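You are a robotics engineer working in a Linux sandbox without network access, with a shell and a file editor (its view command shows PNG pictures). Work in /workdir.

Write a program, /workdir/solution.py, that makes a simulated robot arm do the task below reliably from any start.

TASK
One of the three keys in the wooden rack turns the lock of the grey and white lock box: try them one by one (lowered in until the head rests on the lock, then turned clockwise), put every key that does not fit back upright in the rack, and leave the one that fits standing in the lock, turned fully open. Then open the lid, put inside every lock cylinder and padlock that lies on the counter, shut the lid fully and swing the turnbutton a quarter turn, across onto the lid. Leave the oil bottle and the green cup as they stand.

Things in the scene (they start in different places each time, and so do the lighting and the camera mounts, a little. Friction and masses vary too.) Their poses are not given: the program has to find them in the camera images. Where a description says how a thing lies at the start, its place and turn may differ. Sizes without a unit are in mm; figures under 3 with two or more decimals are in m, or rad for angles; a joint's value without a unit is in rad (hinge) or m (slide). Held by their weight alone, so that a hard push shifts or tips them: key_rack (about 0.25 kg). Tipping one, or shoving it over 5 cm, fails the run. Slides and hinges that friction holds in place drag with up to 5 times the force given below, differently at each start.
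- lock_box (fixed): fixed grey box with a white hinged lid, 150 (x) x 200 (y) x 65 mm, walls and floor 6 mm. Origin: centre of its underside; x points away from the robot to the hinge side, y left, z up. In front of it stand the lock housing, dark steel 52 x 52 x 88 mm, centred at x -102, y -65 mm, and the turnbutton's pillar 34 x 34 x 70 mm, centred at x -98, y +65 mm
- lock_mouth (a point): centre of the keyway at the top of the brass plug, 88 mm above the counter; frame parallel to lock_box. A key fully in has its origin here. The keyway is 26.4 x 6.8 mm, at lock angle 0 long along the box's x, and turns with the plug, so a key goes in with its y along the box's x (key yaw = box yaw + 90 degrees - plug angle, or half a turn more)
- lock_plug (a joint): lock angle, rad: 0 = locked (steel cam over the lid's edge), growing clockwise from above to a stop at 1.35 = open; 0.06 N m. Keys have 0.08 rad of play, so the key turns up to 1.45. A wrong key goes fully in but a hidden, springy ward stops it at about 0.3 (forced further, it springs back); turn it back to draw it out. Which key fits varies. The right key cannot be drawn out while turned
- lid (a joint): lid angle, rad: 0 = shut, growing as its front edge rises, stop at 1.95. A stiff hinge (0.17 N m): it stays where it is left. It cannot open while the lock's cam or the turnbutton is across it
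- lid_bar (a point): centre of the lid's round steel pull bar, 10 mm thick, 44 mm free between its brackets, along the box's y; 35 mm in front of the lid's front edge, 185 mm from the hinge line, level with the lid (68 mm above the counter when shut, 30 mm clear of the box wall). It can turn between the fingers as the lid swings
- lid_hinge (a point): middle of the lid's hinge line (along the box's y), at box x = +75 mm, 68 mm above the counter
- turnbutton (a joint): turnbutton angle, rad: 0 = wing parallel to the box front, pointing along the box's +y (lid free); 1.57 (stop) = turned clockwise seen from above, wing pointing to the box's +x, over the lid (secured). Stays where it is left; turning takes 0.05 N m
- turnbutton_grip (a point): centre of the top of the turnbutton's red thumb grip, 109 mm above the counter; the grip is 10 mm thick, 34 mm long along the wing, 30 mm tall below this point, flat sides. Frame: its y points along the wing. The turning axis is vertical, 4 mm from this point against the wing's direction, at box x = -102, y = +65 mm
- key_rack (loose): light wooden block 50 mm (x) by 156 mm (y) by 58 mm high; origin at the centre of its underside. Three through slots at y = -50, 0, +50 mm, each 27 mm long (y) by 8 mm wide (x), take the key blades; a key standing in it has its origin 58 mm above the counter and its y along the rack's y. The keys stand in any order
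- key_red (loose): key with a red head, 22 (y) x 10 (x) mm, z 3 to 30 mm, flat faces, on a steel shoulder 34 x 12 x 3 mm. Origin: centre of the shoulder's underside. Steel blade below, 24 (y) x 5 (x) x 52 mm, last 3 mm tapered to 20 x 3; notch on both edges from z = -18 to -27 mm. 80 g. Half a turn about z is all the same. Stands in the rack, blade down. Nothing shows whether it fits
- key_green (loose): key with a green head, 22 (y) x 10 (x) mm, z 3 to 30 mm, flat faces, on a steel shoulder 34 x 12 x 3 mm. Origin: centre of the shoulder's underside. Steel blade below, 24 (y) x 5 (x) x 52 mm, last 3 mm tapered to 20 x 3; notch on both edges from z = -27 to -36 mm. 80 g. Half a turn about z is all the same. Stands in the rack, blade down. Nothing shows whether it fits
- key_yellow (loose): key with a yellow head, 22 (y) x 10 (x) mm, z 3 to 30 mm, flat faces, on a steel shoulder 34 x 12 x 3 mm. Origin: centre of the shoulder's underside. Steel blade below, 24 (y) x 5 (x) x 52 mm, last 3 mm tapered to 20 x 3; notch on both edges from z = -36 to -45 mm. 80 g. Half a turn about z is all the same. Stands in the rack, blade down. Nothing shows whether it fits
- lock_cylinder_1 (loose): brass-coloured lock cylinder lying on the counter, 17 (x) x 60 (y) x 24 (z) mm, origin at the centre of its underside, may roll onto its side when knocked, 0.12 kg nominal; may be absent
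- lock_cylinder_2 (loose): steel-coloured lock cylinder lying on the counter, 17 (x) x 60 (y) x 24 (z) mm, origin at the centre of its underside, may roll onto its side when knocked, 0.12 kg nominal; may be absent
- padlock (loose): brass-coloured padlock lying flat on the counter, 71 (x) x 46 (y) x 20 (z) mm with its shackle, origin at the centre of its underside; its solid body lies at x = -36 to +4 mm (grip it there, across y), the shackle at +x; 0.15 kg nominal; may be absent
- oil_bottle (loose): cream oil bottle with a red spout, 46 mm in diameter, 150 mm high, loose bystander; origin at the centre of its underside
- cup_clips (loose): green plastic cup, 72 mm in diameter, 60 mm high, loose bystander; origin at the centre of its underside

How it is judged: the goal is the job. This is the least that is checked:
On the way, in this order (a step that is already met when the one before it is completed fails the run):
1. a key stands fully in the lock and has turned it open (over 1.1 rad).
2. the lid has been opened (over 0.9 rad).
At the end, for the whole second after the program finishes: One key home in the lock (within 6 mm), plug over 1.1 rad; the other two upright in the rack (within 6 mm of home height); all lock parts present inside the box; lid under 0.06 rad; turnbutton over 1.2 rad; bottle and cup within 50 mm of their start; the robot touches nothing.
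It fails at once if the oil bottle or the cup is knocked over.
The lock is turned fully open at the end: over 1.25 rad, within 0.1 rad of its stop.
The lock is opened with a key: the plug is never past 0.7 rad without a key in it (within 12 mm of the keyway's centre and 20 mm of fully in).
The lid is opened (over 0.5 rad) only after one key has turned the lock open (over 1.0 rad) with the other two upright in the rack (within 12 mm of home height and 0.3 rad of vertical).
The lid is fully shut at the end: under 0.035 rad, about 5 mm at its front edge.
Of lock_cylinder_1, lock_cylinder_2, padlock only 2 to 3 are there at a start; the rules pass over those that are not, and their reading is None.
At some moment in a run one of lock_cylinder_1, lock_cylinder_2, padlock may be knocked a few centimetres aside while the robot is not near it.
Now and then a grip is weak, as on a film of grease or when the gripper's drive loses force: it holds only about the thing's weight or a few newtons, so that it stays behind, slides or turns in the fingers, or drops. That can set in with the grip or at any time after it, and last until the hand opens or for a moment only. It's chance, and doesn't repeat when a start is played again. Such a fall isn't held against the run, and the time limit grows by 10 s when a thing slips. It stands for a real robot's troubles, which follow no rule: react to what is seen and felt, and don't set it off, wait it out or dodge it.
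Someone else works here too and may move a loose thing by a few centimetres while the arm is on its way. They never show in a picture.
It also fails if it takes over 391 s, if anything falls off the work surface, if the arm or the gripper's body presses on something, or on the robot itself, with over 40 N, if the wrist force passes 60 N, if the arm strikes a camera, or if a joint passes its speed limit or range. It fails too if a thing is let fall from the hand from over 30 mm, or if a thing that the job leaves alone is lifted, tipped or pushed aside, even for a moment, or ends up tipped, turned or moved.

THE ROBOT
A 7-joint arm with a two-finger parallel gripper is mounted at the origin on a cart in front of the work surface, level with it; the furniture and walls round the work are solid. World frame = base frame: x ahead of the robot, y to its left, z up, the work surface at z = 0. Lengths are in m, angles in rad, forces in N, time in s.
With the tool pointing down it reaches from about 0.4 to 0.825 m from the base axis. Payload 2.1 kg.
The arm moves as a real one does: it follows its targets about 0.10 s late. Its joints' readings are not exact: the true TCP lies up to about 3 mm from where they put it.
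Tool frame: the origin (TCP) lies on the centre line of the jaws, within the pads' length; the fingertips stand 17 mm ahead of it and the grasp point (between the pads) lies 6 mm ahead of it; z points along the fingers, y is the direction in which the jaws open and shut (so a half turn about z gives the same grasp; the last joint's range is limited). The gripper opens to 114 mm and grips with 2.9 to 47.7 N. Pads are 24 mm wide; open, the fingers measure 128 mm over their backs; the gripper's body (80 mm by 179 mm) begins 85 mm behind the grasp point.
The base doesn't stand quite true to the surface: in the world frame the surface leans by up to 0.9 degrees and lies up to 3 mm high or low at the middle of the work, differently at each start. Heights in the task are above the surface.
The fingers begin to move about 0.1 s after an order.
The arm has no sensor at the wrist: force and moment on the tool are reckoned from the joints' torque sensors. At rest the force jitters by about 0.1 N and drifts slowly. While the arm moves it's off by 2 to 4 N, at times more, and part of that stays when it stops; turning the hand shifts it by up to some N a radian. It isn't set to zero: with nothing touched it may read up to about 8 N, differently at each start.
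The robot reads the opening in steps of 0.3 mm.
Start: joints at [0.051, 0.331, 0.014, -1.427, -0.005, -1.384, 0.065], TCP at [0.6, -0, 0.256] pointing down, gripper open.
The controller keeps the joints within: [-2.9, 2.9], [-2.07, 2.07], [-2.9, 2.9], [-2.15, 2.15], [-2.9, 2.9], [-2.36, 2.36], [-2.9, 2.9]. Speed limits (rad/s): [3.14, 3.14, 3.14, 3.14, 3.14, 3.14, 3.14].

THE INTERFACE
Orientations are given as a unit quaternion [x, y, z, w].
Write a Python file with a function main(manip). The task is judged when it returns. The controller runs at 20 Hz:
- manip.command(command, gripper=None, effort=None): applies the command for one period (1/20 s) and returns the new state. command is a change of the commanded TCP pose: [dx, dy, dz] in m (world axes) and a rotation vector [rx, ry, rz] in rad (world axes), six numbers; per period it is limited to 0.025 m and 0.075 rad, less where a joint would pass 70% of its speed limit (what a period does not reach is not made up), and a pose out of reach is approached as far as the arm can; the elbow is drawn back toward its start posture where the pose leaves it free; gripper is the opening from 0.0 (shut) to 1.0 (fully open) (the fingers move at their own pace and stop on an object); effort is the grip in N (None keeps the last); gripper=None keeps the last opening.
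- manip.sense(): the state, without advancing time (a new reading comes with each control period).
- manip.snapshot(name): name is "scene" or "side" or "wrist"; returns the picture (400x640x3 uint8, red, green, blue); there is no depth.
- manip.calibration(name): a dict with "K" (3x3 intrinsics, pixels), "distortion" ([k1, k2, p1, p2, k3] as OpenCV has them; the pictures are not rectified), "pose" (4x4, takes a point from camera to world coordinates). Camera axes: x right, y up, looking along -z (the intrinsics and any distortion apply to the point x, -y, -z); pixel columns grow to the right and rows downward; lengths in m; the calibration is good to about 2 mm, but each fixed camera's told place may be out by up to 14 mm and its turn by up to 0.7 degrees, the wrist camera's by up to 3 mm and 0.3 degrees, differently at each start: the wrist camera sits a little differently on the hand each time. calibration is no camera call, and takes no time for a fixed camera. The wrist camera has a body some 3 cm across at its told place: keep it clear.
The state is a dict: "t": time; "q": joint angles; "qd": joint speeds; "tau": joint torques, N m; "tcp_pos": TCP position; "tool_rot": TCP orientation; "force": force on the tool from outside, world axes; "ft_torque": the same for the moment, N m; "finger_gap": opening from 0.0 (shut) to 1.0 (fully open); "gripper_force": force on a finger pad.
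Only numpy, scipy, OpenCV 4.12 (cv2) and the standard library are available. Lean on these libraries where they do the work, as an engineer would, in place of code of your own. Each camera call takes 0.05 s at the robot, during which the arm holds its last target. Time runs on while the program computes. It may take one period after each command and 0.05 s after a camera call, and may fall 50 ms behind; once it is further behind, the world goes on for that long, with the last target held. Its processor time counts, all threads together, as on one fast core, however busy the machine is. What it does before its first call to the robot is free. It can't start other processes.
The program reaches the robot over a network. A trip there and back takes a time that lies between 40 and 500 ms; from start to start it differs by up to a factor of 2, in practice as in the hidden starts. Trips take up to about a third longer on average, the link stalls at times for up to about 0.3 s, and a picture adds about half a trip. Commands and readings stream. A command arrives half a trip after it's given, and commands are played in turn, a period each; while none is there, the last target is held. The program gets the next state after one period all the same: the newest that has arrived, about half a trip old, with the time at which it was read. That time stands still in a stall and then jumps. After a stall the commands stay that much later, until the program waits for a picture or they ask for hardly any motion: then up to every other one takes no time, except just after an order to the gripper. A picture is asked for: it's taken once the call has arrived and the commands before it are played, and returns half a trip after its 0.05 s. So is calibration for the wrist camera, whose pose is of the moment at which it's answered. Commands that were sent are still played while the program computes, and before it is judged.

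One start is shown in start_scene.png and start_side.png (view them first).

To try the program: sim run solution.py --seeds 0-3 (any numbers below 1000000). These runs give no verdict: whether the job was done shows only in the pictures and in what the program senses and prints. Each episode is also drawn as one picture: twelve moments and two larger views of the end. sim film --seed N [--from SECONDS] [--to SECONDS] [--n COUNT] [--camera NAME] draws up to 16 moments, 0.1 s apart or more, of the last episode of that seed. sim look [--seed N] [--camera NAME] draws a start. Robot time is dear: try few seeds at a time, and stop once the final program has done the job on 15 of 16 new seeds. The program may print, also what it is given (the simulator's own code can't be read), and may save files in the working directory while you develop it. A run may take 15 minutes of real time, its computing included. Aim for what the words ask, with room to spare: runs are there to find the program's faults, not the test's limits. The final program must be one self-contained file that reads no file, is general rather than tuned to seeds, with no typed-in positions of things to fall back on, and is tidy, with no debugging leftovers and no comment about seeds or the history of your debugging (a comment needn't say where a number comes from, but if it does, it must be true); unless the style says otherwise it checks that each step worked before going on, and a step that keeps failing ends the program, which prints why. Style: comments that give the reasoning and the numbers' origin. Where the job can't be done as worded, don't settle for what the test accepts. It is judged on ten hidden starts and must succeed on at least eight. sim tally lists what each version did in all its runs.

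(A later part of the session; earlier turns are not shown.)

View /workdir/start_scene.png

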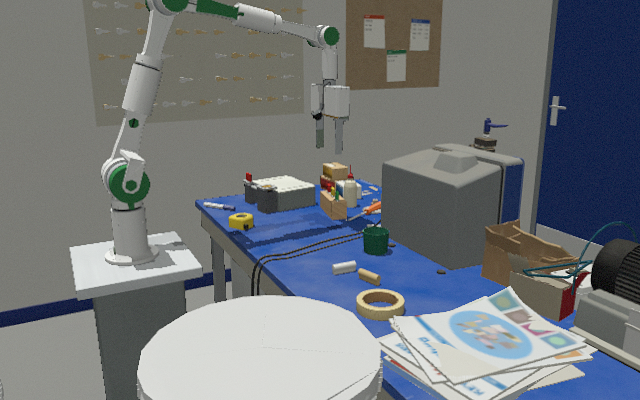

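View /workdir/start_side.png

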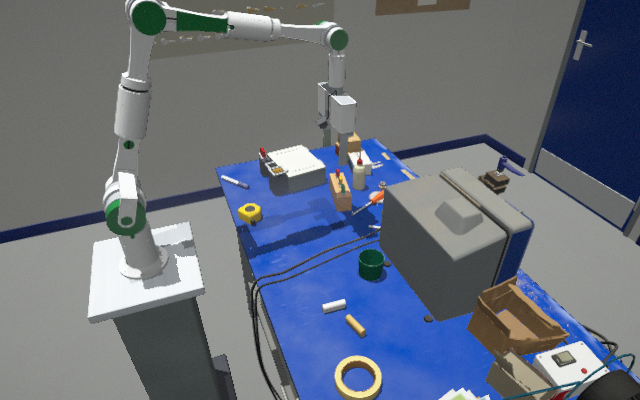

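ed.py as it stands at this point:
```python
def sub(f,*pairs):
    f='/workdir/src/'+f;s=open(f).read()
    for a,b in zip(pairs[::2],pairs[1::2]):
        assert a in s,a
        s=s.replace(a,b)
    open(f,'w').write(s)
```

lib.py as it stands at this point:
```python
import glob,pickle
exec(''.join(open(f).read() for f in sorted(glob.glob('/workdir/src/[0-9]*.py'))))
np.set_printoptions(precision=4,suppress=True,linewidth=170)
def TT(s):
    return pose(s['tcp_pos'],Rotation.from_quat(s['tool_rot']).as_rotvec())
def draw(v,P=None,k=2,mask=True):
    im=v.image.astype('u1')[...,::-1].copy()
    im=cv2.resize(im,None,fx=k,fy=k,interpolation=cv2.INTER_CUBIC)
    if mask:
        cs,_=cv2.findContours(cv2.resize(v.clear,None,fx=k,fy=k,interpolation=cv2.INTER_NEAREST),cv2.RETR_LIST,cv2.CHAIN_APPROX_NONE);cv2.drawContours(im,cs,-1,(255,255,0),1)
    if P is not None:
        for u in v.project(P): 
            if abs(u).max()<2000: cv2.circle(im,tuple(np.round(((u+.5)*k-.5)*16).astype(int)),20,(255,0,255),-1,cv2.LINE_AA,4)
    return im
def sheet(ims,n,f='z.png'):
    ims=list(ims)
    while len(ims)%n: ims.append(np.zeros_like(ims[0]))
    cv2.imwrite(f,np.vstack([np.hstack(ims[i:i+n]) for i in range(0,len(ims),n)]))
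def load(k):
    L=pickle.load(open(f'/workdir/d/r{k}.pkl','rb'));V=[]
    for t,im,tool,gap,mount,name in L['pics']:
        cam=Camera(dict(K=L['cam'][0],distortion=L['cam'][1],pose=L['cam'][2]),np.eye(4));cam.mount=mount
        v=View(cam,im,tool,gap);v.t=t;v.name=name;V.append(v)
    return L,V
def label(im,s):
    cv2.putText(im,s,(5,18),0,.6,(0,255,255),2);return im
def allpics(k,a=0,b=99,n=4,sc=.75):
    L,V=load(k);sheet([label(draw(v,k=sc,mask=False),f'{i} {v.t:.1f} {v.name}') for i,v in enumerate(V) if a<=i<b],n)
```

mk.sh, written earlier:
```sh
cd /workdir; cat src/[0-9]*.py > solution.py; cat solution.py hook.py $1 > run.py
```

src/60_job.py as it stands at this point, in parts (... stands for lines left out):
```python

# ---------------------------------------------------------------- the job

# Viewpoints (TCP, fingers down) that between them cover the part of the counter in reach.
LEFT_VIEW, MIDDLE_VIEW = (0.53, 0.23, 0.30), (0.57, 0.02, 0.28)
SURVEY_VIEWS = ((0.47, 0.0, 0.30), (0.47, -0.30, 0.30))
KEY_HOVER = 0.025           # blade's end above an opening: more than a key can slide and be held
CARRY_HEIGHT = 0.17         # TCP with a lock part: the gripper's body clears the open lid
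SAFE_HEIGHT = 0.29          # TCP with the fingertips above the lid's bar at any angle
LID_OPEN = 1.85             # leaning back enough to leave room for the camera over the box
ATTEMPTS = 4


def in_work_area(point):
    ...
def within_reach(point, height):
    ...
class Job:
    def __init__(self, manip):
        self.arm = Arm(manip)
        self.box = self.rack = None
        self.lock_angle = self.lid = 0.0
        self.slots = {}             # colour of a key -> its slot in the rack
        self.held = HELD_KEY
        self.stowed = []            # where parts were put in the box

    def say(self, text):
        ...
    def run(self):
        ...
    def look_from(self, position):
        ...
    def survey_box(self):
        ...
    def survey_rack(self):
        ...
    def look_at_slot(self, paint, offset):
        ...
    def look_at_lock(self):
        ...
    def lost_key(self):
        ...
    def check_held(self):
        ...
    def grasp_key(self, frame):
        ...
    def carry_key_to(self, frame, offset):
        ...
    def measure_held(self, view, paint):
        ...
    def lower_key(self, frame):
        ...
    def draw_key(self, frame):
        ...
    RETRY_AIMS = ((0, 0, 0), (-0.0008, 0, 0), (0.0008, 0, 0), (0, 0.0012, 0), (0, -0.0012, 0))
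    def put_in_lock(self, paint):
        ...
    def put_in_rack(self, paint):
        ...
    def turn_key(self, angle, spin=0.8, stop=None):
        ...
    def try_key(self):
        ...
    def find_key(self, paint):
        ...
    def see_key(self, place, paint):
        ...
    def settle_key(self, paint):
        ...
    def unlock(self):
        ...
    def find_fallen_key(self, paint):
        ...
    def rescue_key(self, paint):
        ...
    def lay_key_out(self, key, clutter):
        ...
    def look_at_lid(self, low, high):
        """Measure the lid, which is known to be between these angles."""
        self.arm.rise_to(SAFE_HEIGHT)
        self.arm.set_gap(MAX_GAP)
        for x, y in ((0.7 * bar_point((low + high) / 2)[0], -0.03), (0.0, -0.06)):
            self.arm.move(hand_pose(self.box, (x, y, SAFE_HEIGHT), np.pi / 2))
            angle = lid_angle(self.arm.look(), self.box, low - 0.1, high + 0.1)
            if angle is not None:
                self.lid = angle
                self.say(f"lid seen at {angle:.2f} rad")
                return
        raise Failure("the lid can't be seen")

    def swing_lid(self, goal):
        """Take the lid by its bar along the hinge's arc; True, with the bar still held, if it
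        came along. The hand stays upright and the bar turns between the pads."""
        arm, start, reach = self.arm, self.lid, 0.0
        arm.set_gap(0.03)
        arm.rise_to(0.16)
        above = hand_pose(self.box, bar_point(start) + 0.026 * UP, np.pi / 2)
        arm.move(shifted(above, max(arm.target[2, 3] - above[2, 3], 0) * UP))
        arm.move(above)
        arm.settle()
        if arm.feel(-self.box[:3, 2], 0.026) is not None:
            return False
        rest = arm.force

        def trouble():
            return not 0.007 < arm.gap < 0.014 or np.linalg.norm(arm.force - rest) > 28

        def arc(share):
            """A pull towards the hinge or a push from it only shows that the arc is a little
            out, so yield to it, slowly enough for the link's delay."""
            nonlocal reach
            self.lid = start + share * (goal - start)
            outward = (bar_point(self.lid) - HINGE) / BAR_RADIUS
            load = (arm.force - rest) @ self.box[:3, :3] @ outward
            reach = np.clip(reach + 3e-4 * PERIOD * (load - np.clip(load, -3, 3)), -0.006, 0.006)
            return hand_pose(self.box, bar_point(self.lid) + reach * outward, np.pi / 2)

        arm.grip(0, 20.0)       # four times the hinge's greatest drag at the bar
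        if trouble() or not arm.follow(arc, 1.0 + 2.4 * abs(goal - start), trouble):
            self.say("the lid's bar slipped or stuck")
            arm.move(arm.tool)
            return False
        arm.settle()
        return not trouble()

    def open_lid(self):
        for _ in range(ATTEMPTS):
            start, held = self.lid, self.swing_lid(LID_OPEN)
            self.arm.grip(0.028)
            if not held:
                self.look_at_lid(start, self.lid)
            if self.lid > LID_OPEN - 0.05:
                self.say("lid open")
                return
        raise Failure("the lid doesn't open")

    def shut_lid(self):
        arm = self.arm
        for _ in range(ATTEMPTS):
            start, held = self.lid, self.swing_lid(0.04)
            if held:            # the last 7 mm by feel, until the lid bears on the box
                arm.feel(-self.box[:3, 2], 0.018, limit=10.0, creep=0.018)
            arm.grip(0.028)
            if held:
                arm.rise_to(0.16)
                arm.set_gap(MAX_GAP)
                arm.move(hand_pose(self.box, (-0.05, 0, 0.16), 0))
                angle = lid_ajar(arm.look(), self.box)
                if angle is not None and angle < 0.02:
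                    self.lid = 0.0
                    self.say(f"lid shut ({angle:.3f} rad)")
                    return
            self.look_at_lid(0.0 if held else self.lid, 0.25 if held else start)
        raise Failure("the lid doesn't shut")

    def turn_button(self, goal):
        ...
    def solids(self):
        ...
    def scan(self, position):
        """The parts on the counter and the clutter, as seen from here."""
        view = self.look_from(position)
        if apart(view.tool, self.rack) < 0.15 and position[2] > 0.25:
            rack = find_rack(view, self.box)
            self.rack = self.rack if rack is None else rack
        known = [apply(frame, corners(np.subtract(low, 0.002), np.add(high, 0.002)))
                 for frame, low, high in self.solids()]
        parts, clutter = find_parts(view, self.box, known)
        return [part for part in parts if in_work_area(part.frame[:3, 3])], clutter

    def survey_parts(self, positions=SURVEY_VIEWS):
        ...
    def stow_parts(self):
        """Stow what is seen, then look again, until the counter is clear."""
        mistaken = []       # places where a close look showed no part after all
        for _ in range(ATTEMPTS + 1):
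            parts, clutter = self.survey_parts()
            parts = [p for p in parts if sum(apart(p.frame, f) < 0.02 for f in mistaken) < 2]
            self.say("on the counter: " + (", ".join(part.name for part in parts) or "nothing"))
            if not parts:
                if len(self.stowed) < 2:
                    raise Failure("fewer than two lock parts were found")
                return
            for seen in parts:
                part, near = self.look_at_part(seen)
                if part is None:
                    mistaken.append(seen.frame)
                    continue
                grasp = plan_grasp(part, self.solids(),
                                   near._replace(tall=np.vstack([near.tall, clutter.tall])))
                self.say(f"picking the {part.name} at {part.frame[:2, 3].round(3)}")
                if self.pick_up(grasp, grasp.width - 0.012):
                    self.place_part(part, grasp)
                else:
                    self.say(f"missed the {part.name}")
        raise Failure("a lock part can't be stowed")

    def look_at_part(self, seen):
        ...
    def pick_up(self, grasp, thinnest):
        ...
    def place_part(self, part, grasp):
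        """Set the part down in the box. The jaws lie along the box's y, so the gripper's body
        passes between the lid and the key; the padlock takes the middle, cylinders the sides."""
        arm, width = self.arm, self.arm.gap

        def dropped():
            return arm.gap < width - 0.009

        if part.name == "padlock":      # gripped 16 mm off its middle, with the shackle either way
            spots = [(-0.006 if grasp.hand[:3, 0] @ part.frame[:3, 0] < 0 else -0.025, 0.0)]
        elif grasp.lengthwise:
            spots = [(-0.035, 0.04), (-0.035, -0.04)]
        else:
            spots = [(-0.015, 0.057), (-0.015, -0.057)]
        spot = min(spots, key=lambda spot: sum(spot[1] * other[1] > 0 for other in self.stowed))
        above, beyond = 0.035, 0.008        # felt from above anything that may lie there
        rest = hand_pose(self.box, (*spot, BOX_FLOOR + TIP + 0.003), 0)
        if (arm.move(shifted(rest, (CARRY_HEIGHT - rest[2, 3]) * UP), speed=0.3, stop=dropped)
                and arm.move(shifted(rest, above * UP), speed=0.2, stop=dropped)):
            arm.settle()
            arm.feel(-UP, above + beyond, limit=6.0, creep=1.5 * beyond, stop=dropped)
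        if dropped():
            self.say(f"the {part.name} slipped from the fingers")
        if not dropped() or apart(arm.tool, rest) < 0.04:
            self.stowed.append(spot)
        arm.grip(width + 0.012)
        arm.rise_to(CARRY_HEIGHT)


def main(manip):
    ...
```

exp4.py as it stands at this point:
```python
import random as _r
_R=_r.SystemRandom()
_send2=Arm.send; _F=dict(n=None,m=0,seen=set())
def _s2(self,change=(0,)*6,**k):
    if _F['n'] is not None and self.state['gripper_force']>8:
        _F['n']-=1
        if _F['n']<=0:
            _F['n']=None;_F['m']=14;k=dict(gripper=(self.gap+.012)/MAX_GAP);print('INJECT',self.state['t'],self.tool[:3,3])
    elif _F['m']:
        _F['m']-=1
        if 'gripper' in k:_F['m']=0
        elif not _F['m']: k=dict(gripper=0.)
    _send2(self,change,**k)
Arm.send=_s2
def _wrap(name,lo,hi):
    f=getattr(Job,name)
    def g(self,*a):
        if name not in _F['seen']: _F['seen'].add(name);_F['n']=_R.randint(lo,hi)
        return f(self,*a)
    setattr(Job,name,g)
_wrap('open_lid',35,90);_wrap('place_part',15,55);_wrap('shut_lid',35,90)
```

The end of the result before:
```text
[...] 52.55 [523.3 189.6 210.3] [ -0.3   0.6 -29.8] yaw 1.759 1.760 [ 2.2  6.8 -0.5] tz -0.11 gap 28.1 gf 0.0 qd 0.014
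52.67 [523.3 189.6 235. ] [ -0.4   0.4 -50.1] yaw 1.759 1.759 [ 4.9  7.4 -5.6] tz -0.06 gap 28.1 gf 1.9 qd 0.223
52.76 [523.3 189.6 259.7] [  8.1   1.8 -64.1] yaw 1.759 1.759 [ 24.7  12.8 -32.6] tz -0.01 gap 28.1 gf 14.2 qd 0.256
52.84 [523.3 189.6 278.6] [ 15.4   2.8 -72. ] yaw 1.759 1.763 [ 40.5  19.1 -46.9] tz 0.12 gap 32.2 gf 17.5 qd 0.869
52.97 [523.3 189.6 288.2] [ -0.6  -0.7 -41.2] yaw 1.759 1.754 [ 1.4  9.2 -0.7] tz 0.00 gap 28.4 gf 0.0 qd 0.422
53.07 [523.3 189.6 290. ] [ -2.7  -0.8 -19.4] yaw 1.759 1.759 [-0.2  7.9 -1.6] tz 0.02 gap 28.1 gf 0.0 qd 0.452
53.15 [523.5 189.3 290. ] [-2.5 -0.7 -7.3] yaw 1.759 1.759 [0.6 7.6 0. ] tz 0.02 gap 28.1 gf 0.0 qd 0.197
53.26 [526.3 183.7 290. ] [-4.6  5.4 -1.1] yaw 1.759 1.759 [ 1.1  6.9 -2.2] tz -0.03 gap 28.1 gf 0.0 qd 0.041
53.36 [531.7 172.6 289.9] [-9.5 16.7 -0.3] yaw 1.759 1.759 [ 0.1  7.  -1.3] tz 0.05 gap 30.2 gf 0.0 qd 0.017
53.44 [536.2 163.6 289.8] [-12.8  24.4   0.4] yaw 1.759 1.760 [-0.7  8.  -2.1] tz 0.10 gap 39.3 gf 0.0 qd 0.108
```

```bash
cd /workdir && cat > e1.py <<'EOF'
from ed import sub
sub('60_job.py','''        if trouble() or not arm.follow(arc, 1.0 + 2.4 * abs(goal - start), trouble):
            self.say("the lid's bar slipped or stuck")
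            arm.move(arm.tool)
            return False
        arm.settle()
        return not trouble()
''','''        if not trouble() and arm.follow(arc, 1.0 + 3.0 * abs(goal - start), trouble):
            arm.settle()
            if not trouble():
                return True
        self.say("the lid's bar slipped or stuck")
        arm.set_gap(0.028)
        arm.move(arm.tool)
        self.rise_off_bar(rest)
        return False

    def rise_off_bar(self, rest):
        """After a slip the bar may lie against a finger. Friction would then drag the lid up
        and wedge it ever harder, so rise by feel and give way sideways."""
        arm, across, left = self.arm, self.box[:3, 0], 0.06

        def load():
            return (arm.force - rest) @ across

        for _ in range(2 * ATTEMPTS):
            arm.settle()
            reached = arm.feel(UP, left, limit=9.0, stop=lambda: abs(load()) > 8)
            if reached is None:
                return
            left = max(left - reached, 0.01)
            arm.move(shifted(arm.target, 0.005 * np.sign(load()) * across))
        raise Failure("the fingers are caught on the lid's bar")
''')
EOF
python3 e1.py; sed -i "s/_wrap('open_lid',35,90);_wrap('place_part',15,55);_wrap('shut_lid',35,90)/_wrap('open_lid',50,80);_wrap('shut_lid',75,110);Job.stow_parts=lambda s:s.arm.rise_to(SAFE_HEIGHT)/" exp4.py; sh mk.sh exp4.py; sim run run.py --seeds 9,14,1
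```

```text
seed 9: ran (118.75 s, 0.42 s of it while the program computed)
  peaks (forces smoothed over 0.04 s; joint_speed as a share of its limit): {'wrist_N': 23.5, 'joint_speed': 0.52}; upsets: ['padlock knocked at 43.3 s']
  printed:
    [ 12.9 s] box at [ 0.567  0.253 -0.002], yaw 0.12
    [ 18.9 s] rack at [ 0.61 -0.05 -0.  ], yaw -0.15
            feel lower_key 35.3 dist 67.0 59.4
    [ 43.0 s] the red key fits: lock open at 1.35 rad
    INJECT 54.5083 [0.4964 0.2451 0.181 ]
    [ 54.9 s] the lid's bar slipped or stuck
            feel rise_off_bar 56.3 dist 60.0 -0.3
            feel rise_off_bar 61.0 dist 60.3 None
    [ 63.8 s] lid seen at 0.95 rad
    [ 72.7 s] lid open
    INJECT 82.0833 [0.4623 0.2421 0.1087]
    [ 82.5 s] the lid's bar slipped or stuck
            feel rise_off_bar 87.1 dist 60.0 None
    [ 90.5 s] lid seen at 0.14 rad
            feel shut_lid 98.7 dist 18.0 4.8
    [103.5 s] lid shut (-0.006 rad)
    [105.6 s] turnbutton at 0.12 rad
    [117.3 s] turnbutton at 1.65 rad
    [117.3 s] done
    log 36
seed 14: ran (116.54 s, 0.32 s of it while the program computed)
  peaks (forces smoothed over 0.04 s; joint_speed as a share of its limit): {'wrist_N': 21.27, 'joint_speed': 0.44}; upsets: ['padlock knocked at 52.5 s']
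  printed:
    [ 12.9 s] box at [ 0.579  0.235 -0.002], yaw 0.15
    [ 15.8 s] rack at [0.553 0.021 0.   ], yaw 0.15
            feel lower_key 32.8 dist 67.0 58.9
    [ 40.4 s] the yellow key fits: lock open at 1.35 rad
    INJECT 52.8583 [0.537  0.2292 0.2111]
    [ 53.4 s] the lid's bar slipped or stuck
            feel rise_off_bar 58.6 dist 60.0 None
    [ 61.2 s] lid seen at 1.23 rad
    [ 69.7 s] lid open
    INJECT 78.3667 [0.4917 0.2237 0.1554]
    [ 78.8 s] the lid's bar slipped or stuck
            feel rise_off_bar 83.8 dist 60.0 None
    [ 87.2 s] lid seen at 0.34 rad
            feel shut_lid 97.3 dist 18.0 12.6
    [102.3 s] lid shut (-0.007 rad)
    [105.0 s] turnbutton at 0.42 rad
    [115.1 s] turnbutton at 1.59 rad
    [115.1 s] done
    log 34
seed 1: ran (117.32 s, 0.33 s of it while the program computed)
  peaks (forces smoothed over 0.04 s; joint_speed as a share of its limit): {'wrist_N': 17.4, 'joint_speed': 0.48}; upsets: ['lock_cylinder_2 knocked at 44.2 s']
  printed:
    [ 12.9 s] box at [ 0.592  0.202 -0.001], yaw 0.19
    [ 16.1 s] rack at [ 0.582 -0.054 -0.   ], yaw -0.15
            feel lower_key 32.0 dist 67.0 57.5
    [ 39.7 s] the red key fits: lock open at 1.36 rad
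    INJECT 52.025 [0.5588 0.1948 0.2185]
    [ 52.5 s] the lid's bar slipped or stuck
            feel rise_off_bar 58.2 dist 60.0 None
    [ 62.6 s] lid seen at 1.24 rad
    [ 70.9 s] lid open
    INJECT 79.7083 [0.5025 0.1864 0.147 ]
    [ 80.1 s] the lid's bar slipped or stuck
            feel rise_off_bar 85.4 dist 60.0 None
    [ 89.1 s] lid seen at 0.30 rad
            feel shut_lid 98.7 dist 18.0 12.3
    [103.6 s] lid shut (-0.002 rad)
    [105.9 s] turnbutton at 0.36 rad
    [115.9 s] turnbutton at 1.59 rad
    [115.9 s] done
    log 35
seed 1 drawn, picture: /workdir/pics/film_41_1.png
seed 9 drawn, picture: /workdir/pics/film_41_9.png
seed 14 drawn, picture: /workdir/pics/film_41_14.png
3 run
```

```bash
cd /workdir && python3 -c "
from lib import *
ims=[]
for k in (26,27,28,31,32,33):
    L,V=load(k)
    W=[v for v in V if v.name=='look_from' and abs(v.tool[0,3]-.47)<.01 and v.tool[2,3]>.28 and v.tool[1,3]<-.2]
    ims+=[label(draw(v,k=.9),f'{k} {v.t:.0f}') for v in (W[0],W[-1])]
sheet(ims,3)
"
```

View /workdir/z.png

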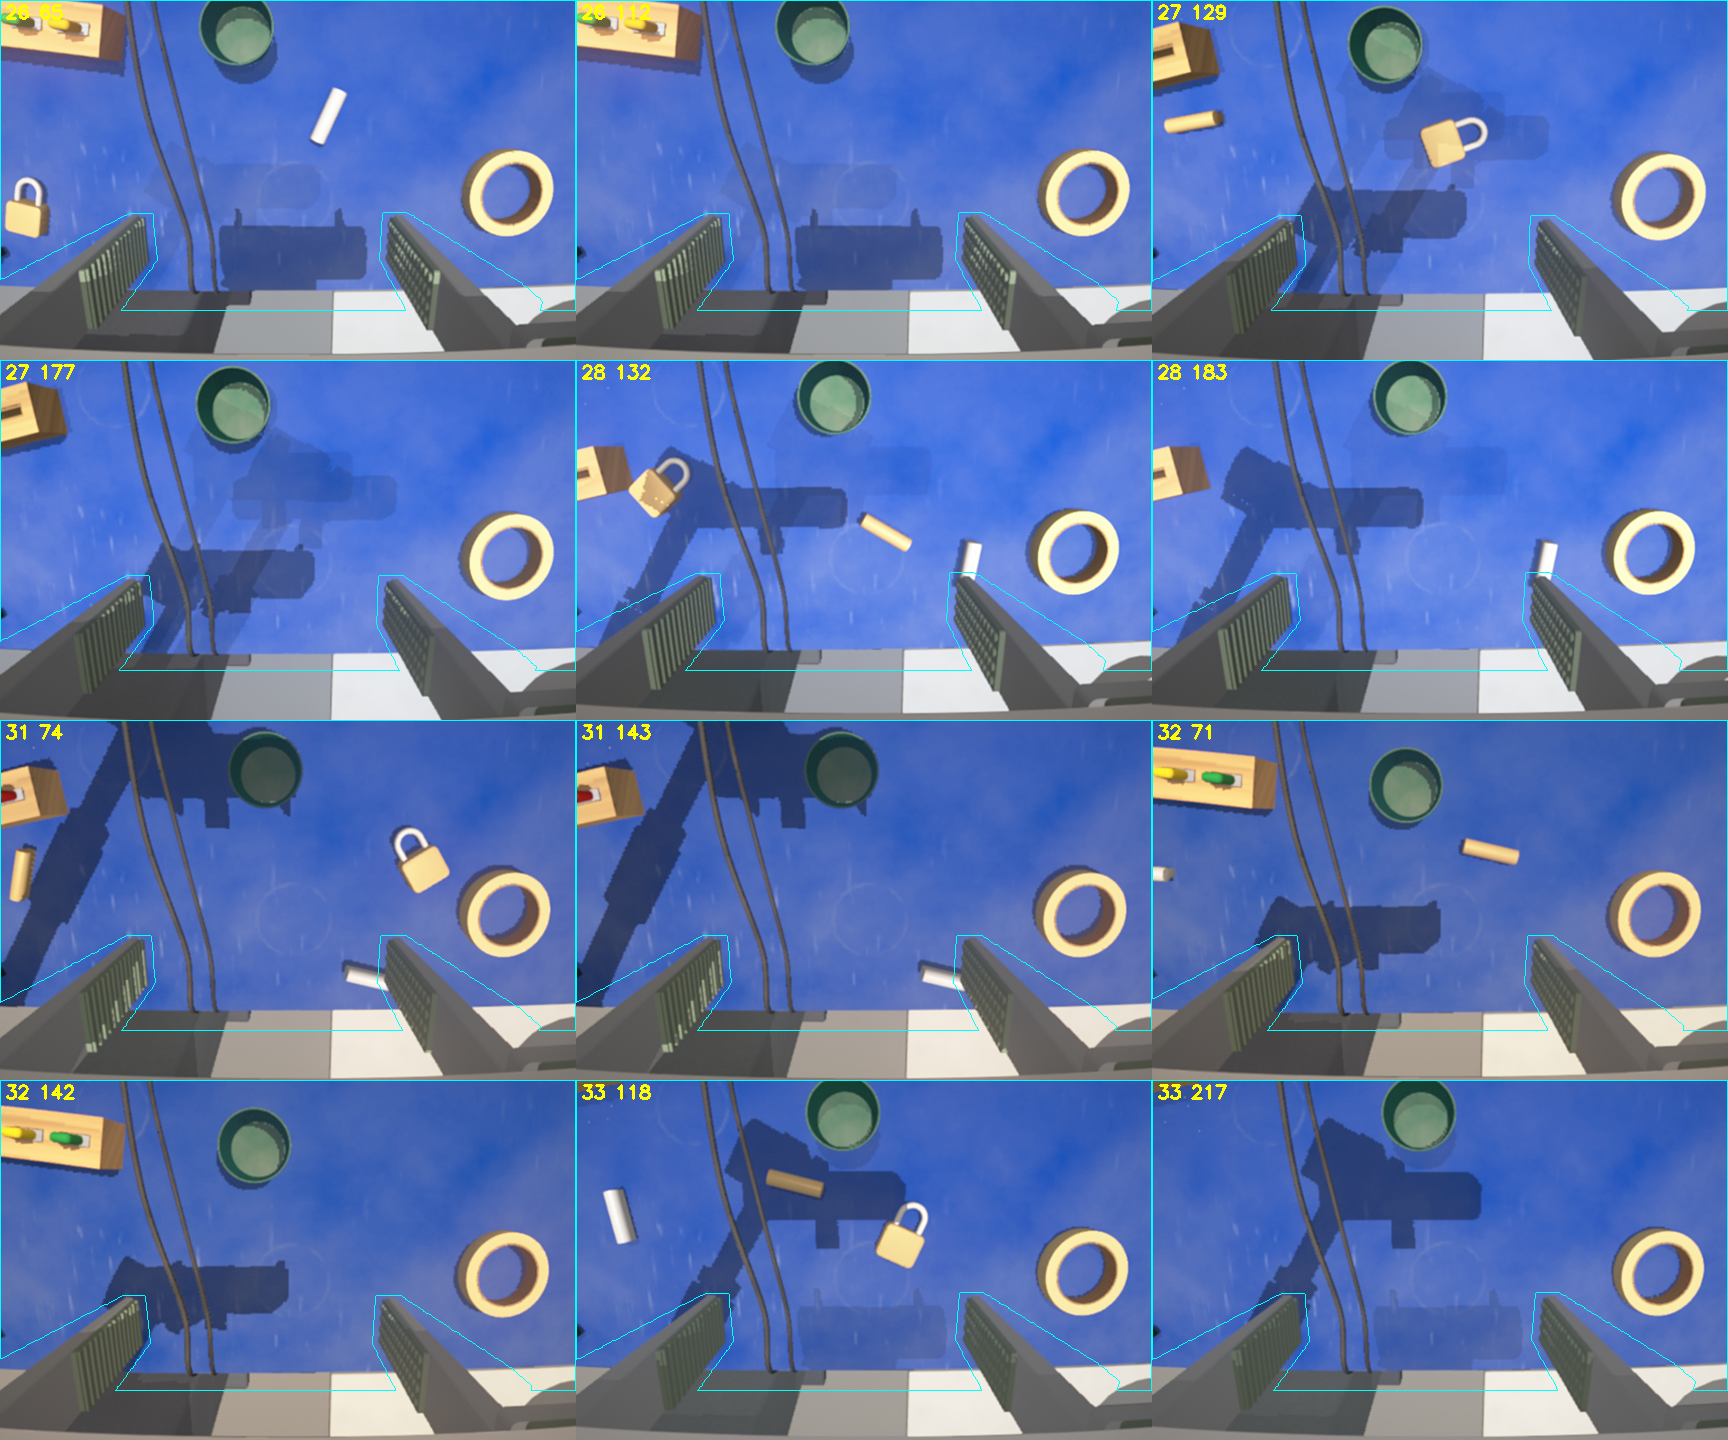

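```bash
cd /workdir && cat > t24.py <<'EOF'
from lib import *
L,V=load(28);cam=V[-1].camera
xs=np.arange(.22,.72,.005);ys=np.arange(.36,-.68,-.005)
P=np.stack([*np.meshgrid(xs,ys),np.full((len(ys),len(xs)),.012)],-1)
def cover(pos):
    v=View(cam,np.zeros((400,640,3)),hand_pose(np.eye(4),pos,0),.114)
    s=v.sample(v.project(P))[1]&(abs(P[...,1]-v.ground(np.eye(4),.012)[1,3])<.32)
    return cv2.erode(s.astype('u1'),cv2.getStructuringElement(cv2.MORPH_ELLIPSE,(17,17)),borderValue=1)
ims=[]
for views in ([(.47,0,.3),(.47,-.3,.3)],
   [(.47,.03,.3),(.38,-.14,.3),(.47,-.3,.3),(.36,-.44,.3)],
   [(.41,.12,.3),(.48,-.02,.3),(.38,-.16,.3),(.48,-.3,.3),(.36,-.42,.3)],
   [(.47,.0,.3),(.37,-.16,.3),(.47,-.33,.3),(.35,-.42,.3)]):
    c=sum(cover(p) for p in views);im=cv2.applyColorMap((c*60).astype('u1'),cv2.COLORMAP_HOT);im=cv2.resize(im,None,fx=4,fy=4,interpolation=0)
    f=lambda x,y:(int((x-.22)*800),int((.36-y)*800))
    cv2.rectangle(im,f(.31,.12),f(.59,-.53),(0,255,0),1);ims.append(im)
sheet(ims,4)
EOF
python3 t24.py; python3 - <<'EOF'
import os;os.chdir('/workdir')
from lib import *
# old full runs: last survey picture
ims=[]
for k in range(9,17):
    L,V=load(k)
    W=[v for v in V if v.name=='look_from' and v.tool[2,3]>.28 and v.tool[1,3]<-.2]
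    if W: ims.append(label(draw(W[-1],k=.6),str(k)))
sheet(ims,4,'z1.png')
EOF
```

View /workdir/z.png

View /workdir/z1.png

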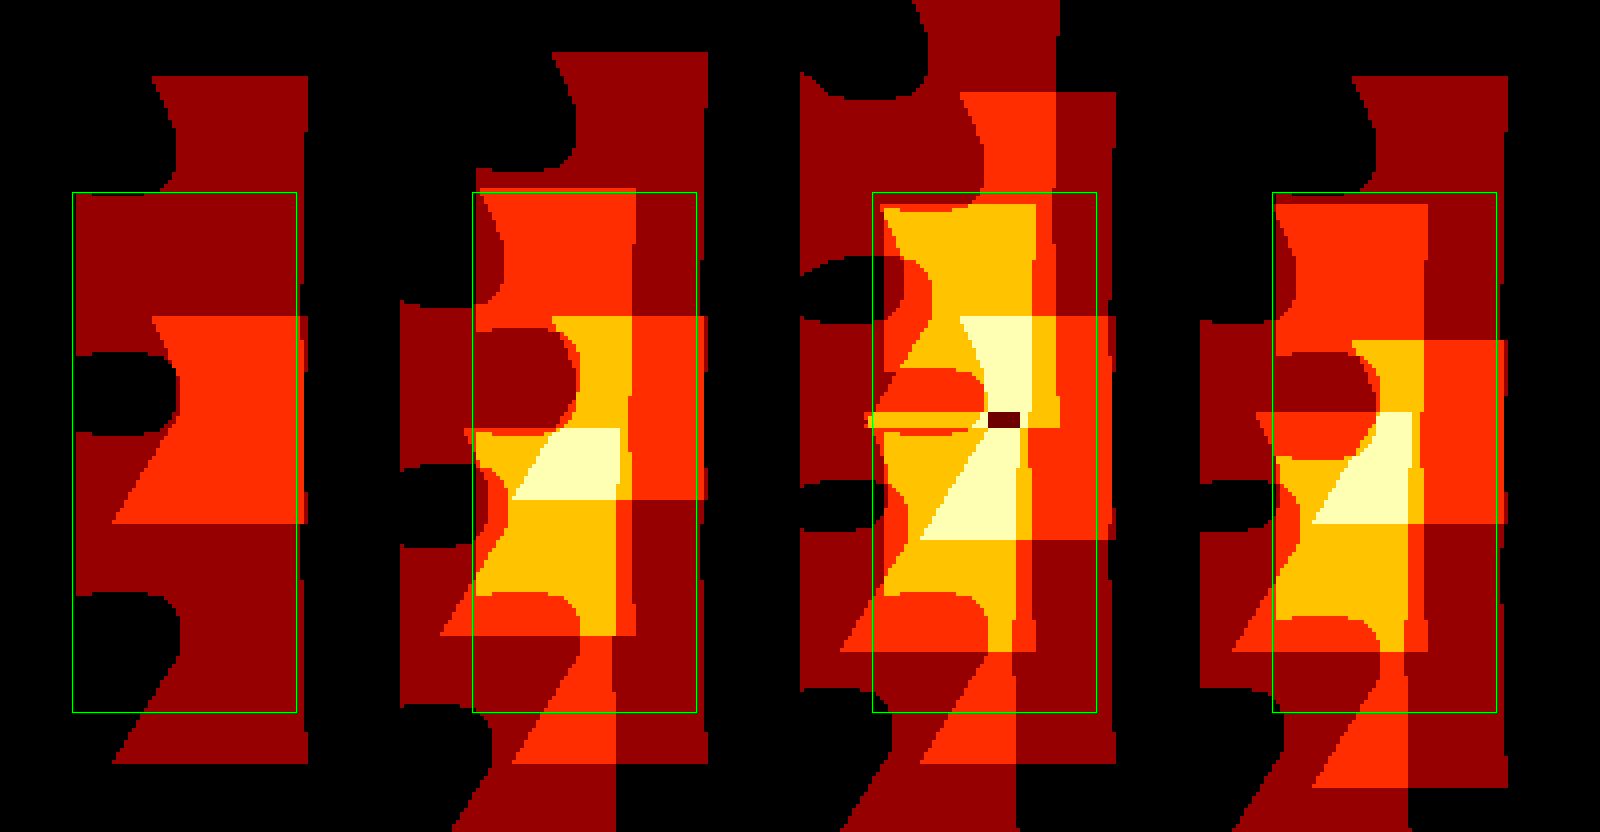

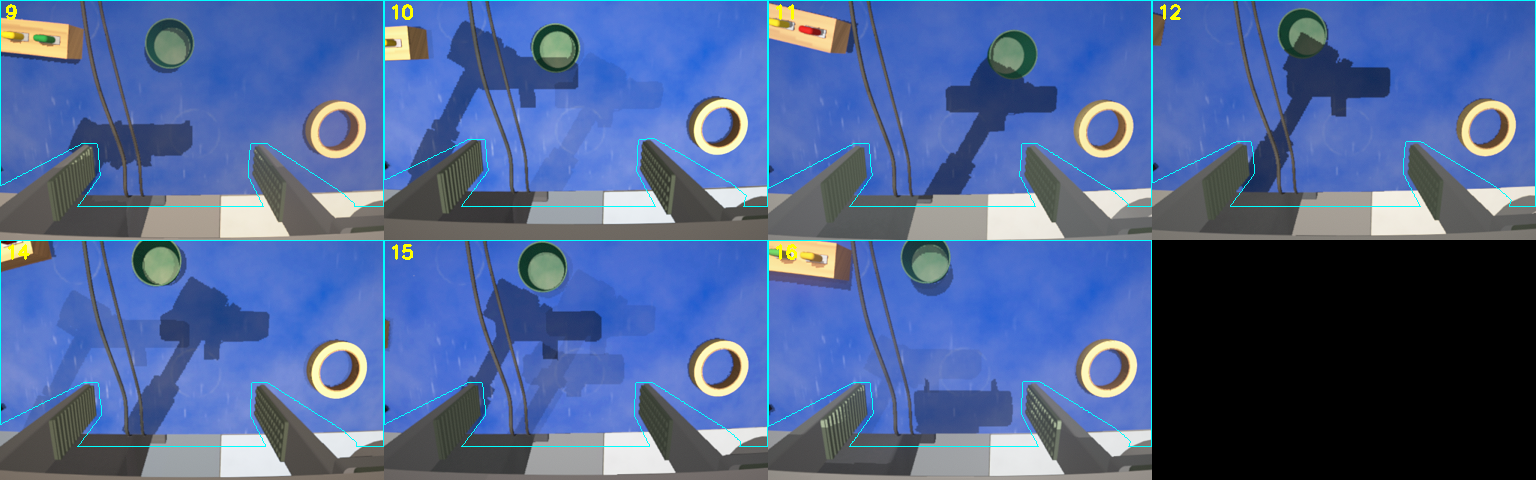

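```bash
cd /workdir && cat > t25.py <<'EOF'
from lib import *
import sys
for k in map(int,sys.argv[1:]):
    L,V=load(k)
    for v in V[1:4]: v.camera=V[0].camera
    b=find_box(V[0]);b,_=calibrate_on_box(V[:4],b);rack=None
    for v in V[4:7]:
        if rack is None: rack=find_rack(v,b)
    j=Job.__new__(Job);j.box=b;j.rack=rack;j.lid=0
    out=[]
    for i,v in enumerate(V):
        if v.gap<.06 or v.tool[2,3]<.15: continue
        j.lid=1.85 if any(u.name=='look_from' and u.tool[1,3]<-.25 for u in V[:i+2]) and v.name=='look_from' and k not in range(17,26) else 0
        known = [apply(frame, corners(np.subtract(low, 0.002), np.add(high, 0.002))) for frame, low, high in j.solids()]
        for p in find_parts(v,b,known)[0]:
            for o in out:
                if o[0]==p.name and np.linalg.norm(o[1]-p.frame[:2,3])<.02: o[2].append(i);break
            else: out.append((p.name,p.frame[:2,3],[i]))
    print(k,[(n[:3],p.round(2).tolist(),I) for n,p,I in out])
EOF
python3 t25.py $(seq 9 36) 2>&1
```

```text
9 [('cyl', [0.52, -0.02], [0, 2, 4]), ('cyl', [0.48, 0.04], [8, 11]), ('cyl', [0.49, -0.37], [9, 10])]
10 [('cyl', [0.33, 0.34], [3]), ('cyl', [0.58, -0.48], [9, 11]), ('cyl', [0.48, -0.38], [9, 10])]
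11 [('pad', [0.47, 0.06], [2, 4, 8, 12]), ('cyl', [0.32, -0.35], [9, 11]), ('cyl', [0.52, -0.3], [9, 10])]
12 [('pad', [0.42, -0.28], [16, 17, 18, 19, 20]), ('cyl', [0.43, -0.06], [16, 17, 19]), ('cyl', [0.52, -0.35], [17, 18])]
13 [('cyl', [0.5, 0.0], [0, 2, 4])]
14 [('pad', [0.52, 0.0], [0, 2, 4]), ('pad', [0.53, 0.07], [11, 12, 15]), ('cyl', [0.34, -0.4], [13, 14])]
15 [('pad', [0.44, -0.09], [16, 17, 20]), ('cyl', [0.52, -0.38], [17, 19]), ('cyl', [0.38, -0.38], [17, 18])]
16 [('pad', [0.45, -0.03], [0, 5]), ('pad', [0.39, 0.01], [9, 13, 14]), ('cyl', [0.51, -0.36], [10]), ('cyl', [0.49, -0.37], [11, 12])]
17 [('pad', [0.43, 0.04], [4]), ('pad', [0.45, 0.06], [6, 8, 9, 10, 11]), ('cyl', [0.38, -0.3], [9, 11, 12])]
18 [('cyl', [0.44, 0.06], [2, 4])]
19 [('pad', [0.47, 0.02], [0, 2, 4])]
20 [('cyl', [0.47, 0.0], [0, 4, 6, 8, 9, 10, 11, 12, 13, 14, 15, 16, 17, 18, 19, 20, 21, 23, 24]), ('cyl', [0.34, 0.34], [21]), ('pad', [0.48, -0.47], [22])]
21 [('cyl', [0.49, -0.03], [0, 4, 9, 12, 13, 14, 15, 16, 17, 18, 19, 20, 21, 22]), ('cyl', [0.51, -0.26], [14, 15, 16, 20, 21, 22]), ('pad', [0.46, -0.35], [16, 22])]
22 [('pad', [0.43, 0.04], [4]), ('pad', [0.48, 0.05], [7, 9, 10, 13, 15, 16, 19, 21, 22, 25, 27, 28, 31]), ('cyl', [0.38, -0.3], [13, 14, 19, 20, 25, 26, 31, 32])]
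23 [('pad', [0.45, -0.04], [0, 4]), ('pad', [0.5, -0.08], [12, 13]), ('cyl', [0.45, -0.34], [13])]
24 [('cyl', [0.47, 0.0], [0, 4, 6, 8, 9, 10, 11, 12, 14, 16, 17, 18, 21]), ('pad', [0.51, -0.49], [13]), ('pad', [0.48, -0.47], [14, 19])]
25 [('cyl', [0.49, -0.03], [0, 4, 9, 10, 11, 12, 13, 14, 15, 16, 17, 18, 19]), ('pad', [0.46, -0.35], [13, 19]), ('cyl', [0.52, -0.29], [13]), ('cyl', [0.51, -0.26], [18, 19])]
26 [('pad', [0.45, -0.03], [0, 4, 5]), ('pad', [0.39, 0.01], [9, 13]), ('cyl', [0.51, -0.36], [10]), ('cyl', [0.49, -0.37], [11, 12])]
27 [('cyl', [0.49, -0.03], [0, 4, 16, 17, 19]), ('pad', [0.48, -0.32], [17, 18])]
28 [('pad', [0.45, -0.04], [0, 4]), ('pad', [0.5, -0.08], [16, 17, 19]), ('cyl', [0.45, -0.34], [17, 18]), ('cyl', [0.4, -0.44], [18])]
29 [('cyl', [0.5, 0.0], [0, 2, 4, 16, 20]), ('pad', [0.41, -0.38], [17, 19]), ('cyl', [0.52, -0.32], [17, 18])]
30 [('pad', [0.45, -0.03], [0, 4, 5]), ('pad', [0.39, 0.01], [10, 14]), ('cyl', [0.51, -0.36], [11]), ('cyl', [0.49, -0.37], [12, 13]), ('cyl', [0.51, 0.05], [15, 17])]
31 [('cyl', [0.47, 0.0], [0, 4, 9, 12]), ('pad', [0.48, -0.47], [10, 11]), ('cyl', [0.34, -0.41], [11]), ('pad', [0.43, 0.07], [12, 13, 15])]
32 [('cyl', [0.52, -0.02], [0, 2, 4]), ('cyl', [0.48, 0.03], [8, 9, 12]), ('cyl', [0.49, -0.37], [10, 11]), ('cyl', [0.54, 0.03], [12, 13, 15])]
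33 [('cyl', [0.49, -0.03], [0, 4, 13, 14, 16]), ('cyl', [0.53, -0.24], [13, 14]), ('pad', [0.46, -0.35], [14, 15]), ('cyl', [0.51, -0.26], [15, 17, 18]), ('pad', [0.51, -0.09], [16, 17, 18, 19, 20, 21])]
34 [('cyl', [0.47, 0.0], [0, 4])]
35 [('cyl', [0.52, -0.02], [0, 2, 4]), ('cyl', [0.48, 0.03], [8, 10])]
36 [('pad', [0.45, -0.03], [0, 4, 5]), ('cyl', [0.34, 0.33], [9])]
```

```bash
cd /workdir && cat > e1.py <<'EOF'
from ed import sub
sub('60_job.py','''# Viewpoints (TCP, fingers down) that between them cover the part of the counter in reach.
LEFT_VIEW, MIDDLE_VIEW = (0.53, 0.23, 0.30), (0.57, 0.02, 0.28)
SURVEY_VIEWS = ((0.47, 0.0, 0.30), (0.47, -0.30, 0.30))
''','''# Viewpoints (TCP, fingers down) that between them cover the part of the counter in reach. Those
# of the survey are staggered, so that what the fingers hide in one is whole in another.
LEFT_VIEW, MIDDLE_VIEW = (0.53, 0.23, 0.30), (0.57, 0.02, 0.28)
SURVEY_VIEWS = ((0.41, 0.11, 0.30), (0.50, -0.02, 0.30), (0.38, -0.16, 0.30),
                (0.50, -0.30, 0.30), (0.36, -0.43, 0.30))
''',
'''        return [part for part in parts if in_work_area(part.frame[:3, 3])], clutter
''','''        # Parts are carried only as far as the box; a pen beyond it looks much like a cylinder.
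        return [part for part in parts if in_work_area(part.frame[:3, 3])
                and part.frame[1, 3] < self.box[1, 3] - 0.03], clutter
''',
'''        """Stow what is seen, then look again, until the counter is clear."""
        mistaken = []       # places where a close look showed no part after all
        for _ in range(ATTEMPTS + 1):
            parts, clutter = self.survey_parts()
''','''        """Stow what is seen, then look again, until all three are in or the counter is clear."""
        mistaken = []       # places where a close look showed no part after all
        for _ in range(ATTEMPTS + 1):
            if len(self.stowed) == 3:
                return
            parts, clutter = self.survey_parts()
''',
'''                if len(self.stowed) < 2:
                    raise Failure("fewer than two lock parts were found")
''','''                if len(self.stowed) + self.drops < 2:       # one may have dropped into the box
                    raise Failure("fewer than two lock parts were found")
''',
'''        self.stowed = []            # where parts were put in the box
''','''        self.stowed = []            # where parts were put in the box
        self.drops = 0              # how often one slipped out on the way there
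''',
'''            self.say(f"the {part.name} slipped from the fingers")
        if not dropped() or apart(arm.tool, rest) < 0.04:
            self.stowed.append(spot)
''','''            self.say(f"the {part.name} slipped from the fingers")
            self.drops += 1
        else:
            self.stowed.append(spot)
''',
'''        """Measure the lid, which is known to be between these angles."""''','''        """Measure the lid, which is known to be about between these angles. If it isn't seen
        (False), the angle at which the hand lost it stands."""''',
'''                return
        raise Failure("the lid can't be seen")''','''                return True
        self.say("the lid can't be seen")
        return False''',
'''        arm.set_gap(0.028)
        arm.move(arm.tool)
''','''        x, _, z = apply(np.linalg.inv(self.box), arm.tool[:3, 3]) - HINGE
        self.lid = max(np.arctan2(z, -x), 0.0)
        arm.set_gap(0.028)
        arm.move(arm.tool)
''',
'''            if not held:
                self.look_at_lid(start, self.lid)
            if self.lid > LID_OPEN - 0.05:''','''            if (held or self.look_at_lid(start, self.lid + 0.25)) and self.lid > LID_OPEN - 0.05:''',
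'''self.look_at_lid(0.0 if held else self.lid, 0.25 if held else start)''','''self.look_at_lid(self.lid - 0.3, 0.25 if held else start)''')
EOF
python3 e1.py; sed -i 's/^for views in .*/for views in (SURVEY_VIEWS,/' t24.py; python3 t24.py; sh mk.sh; sim run run.py --seeds 14,15,17,18
```

View /workdir/z.png

```text
seed 14: ran (173.74 s, 0.46 s of it while the program computed)
  peaks (forces smoothed over 0.04 s; joint_speed as a share of its limit): {'wrist_N': 21.18, 'joint_speed': 0.44}; upsets: ['padlock knocked at 52.5 s']
  printed:
    [ 12.9 s] box at [ 0.579  0.235 -0.002], yaw 0.15
    [ 15.8 s] rack at [0.553 0.021 0.   ], yaw 0.15
            feel lower_key 32.8 dist 67.0 58.9
    [ 40.4 s] the yellow key fits: lock open at 1.35 rad
    [ 57.1 s] lid open
    [ 71.0 s] on the counter: cylinder, padlock, cylinder
    [ 73.2 s] picking the cylinder at [ 0.341 -0.412]
            feel pick_up 81.0 dist 40.0 33.2
            feel place_part 92.9 dist 43.0 33.9
    [100.8 s] picking the padlock at [ 0.475 -0.467]
            feel pick_up 106.3 dist 40.0 34.5
            feel place_part 117.8 dist 43.0 36.0
    [122.9 s] picking the cylinder at [0.471 0.002]
            feel pick_up 128.0 dist 40.0 34.0
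            feel place_part 135.9 dist 43.0 36.4
            feel shut_lid 153.1 dist 18.0 None
    [158.3 s] lid shut (-0.007 rad)
    [161.5 s] turnbutton at 0.48 rad
    [172.3 s] turnbutton at 1.53 rad
    [172.3 s] done
    log 38
seed 15: ran (243.65 s, 0.62 s of it while the program computed)
  peaks (forces smoothed over 0.04 s; joint_speed as a share of its limit): {'wrist_N': 23.04, 'joint_speed': 0.53}; upsets: ['padlock knocked at 37.7 s']
  printed:
    [ 13.6 s] box at [0.584 0.302 0.002], yaw -0.18
    [ 17.6 s] rack at [ 0.512  0.037 -0.   ], yaw 0.16
            feel lower_key 35.2 dist 67.0 64.7
            feel lower_key 52.4 dist 67.0 61.4
    [ 54.9 s] the yellow key doesn't fit and is back in the rack
            feel lower_key 70.0 dist 67.0 59.1
            feel lower_key 86.6 dist 67.0 60.7
    [ 89.2 s] the red key doesn't fit and is back in the rack
            feel lower_key 104.1 dist 67.0 59.0
    [111.7 s] the green key fits: lock open at 1.35 rad
    [127.8 s] lid open
    [142.9 s] on the counter: cylinder, cylinder, padlock
    [144.7 s] picking the cylinder at [ 0.447 -0.341]
            feel pick_up 152.6 dist 40.0 32.1
            feel place_part 164.2 dist 43.0 35.0
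    [172.5 s] picking the cylinder at [ 0.404 -0.44 ]
            feel pick_up 177.4 dist 40.0 31.7
            feel place_part 188.3 dist 43.0 34.4
    [193.4 s] picking the padlock at [ 0.497 -0.076]
            feel pick_up 199.5 dist 40.0 32.8
            feel place_part 208.7 dist 43.0 35.1
            feel shut_lid 224.1 dist 18.0 3.8
    [229.3 s] lid shut (-0.007 rad)
    [231.7 s] turnbutton at 0.33 rad
    [242.2 s] turnbutton at 1.65 rad
    [242.2 s] done
    log 40
seed 17: ran (185.18 s, 0.42 s of it while the program computed)
  peaks (forces smoothed over 0.04 s; joint_speed as a share of its limit): {'wrist_N': 17.99, 'joint_speed': 0.54}; upsets: ['lock_cylinder_2 knocked at 44.3 s']
  printed:
    [ 13.8 s] box at [0.536 0.269 0.006], yaw -0.17
    [ 17.8 s] rack at [0.651 0.054 0.004], yaw -0.25
            feel lower_key 35.0 dist 67.0 64.3
    [ 46.3 s] the red key has moved in the fingers: its end by [-0.8 -0.   4.6] mm
            feel lower_key 52.4 dist 67.0 59.6
    [ 55.3 s] the red key doesn't fit and is back in the rack
            feel lower_key 71.0 dist 67.0 58.0
            feel lower_key 87.5 dist 67.0 59.6
    [ 90.2 s] the green key doesn't fit and is back in the rack
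            feel lower_key 106.0 dist 67.0 59.2
    [114.3 s] the yellow key fits: lock open at 1.35 rad
    [131.5 s] lid open
    [147.4 s] on the counter: cylinder
    [150.6 s] picking the cylinder at [ 0.425 -0.086]
            feel pick_up 157.8 dist 40.0 34.4
            feel place_part 167.5 dist 43.0 36.1
    [183.7 s] on the counter: nothing
    [183.7 s] giving up: fewer than two lock parts were found
    log 39
seed 18: ran (79.36 s, 0.28 s of it while the program computed)
  peaks (forces smoothed over 0.04 s; joint_speed as a share of its limit): {'wrist_N': 41.2, 'joint_speed': 0.56}; upsets: ['lock_cylinder_1 knocked at 8.6 s']
  printed:
    [ 13.2 s] box at [0.563 0.305 0.003], yaw -0.16
    [ 17.2 s] rack at [0.616 0.03  0.003], yaw -0.23
            feel lower_key 32.8 dist 67.0 58.0
            feel lower_key 48.6 dist 67.0 58.5
    [ 51.0 s] the red key doesn't fit and is back in the rack
            feel lower_key 66.4 dist 67.0 58.7
            feel draw_key 73.3 dist 46.9 31.3
    [ 73.3 s] the key caught on the way out
            feel draw_key 74.6 dist 18.4 0.6
    [ 74.6 s] the key caught on the way out
            feel draw_key 75.8 dist 20.6 0.5
    [ 75.8 s] the key caught on the way out
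            feel draw_key 77.2 dist 22.9 0.6
    [ 77.2 s] the key caught on the way out
    [ 77.9 s] giving up: the key can't be drawn out
    log 37
seed 14 drawn, picture: /workdir/pics/film_45_14.png
seed 15 drawn, picture: /workdir/pics/film_45_15.png
seed 17 drawn, picture: /workdir/pics/film_45_17.png
seed 18 drawn, picture: /workdir/pics/film_45_18.png
4 run
```

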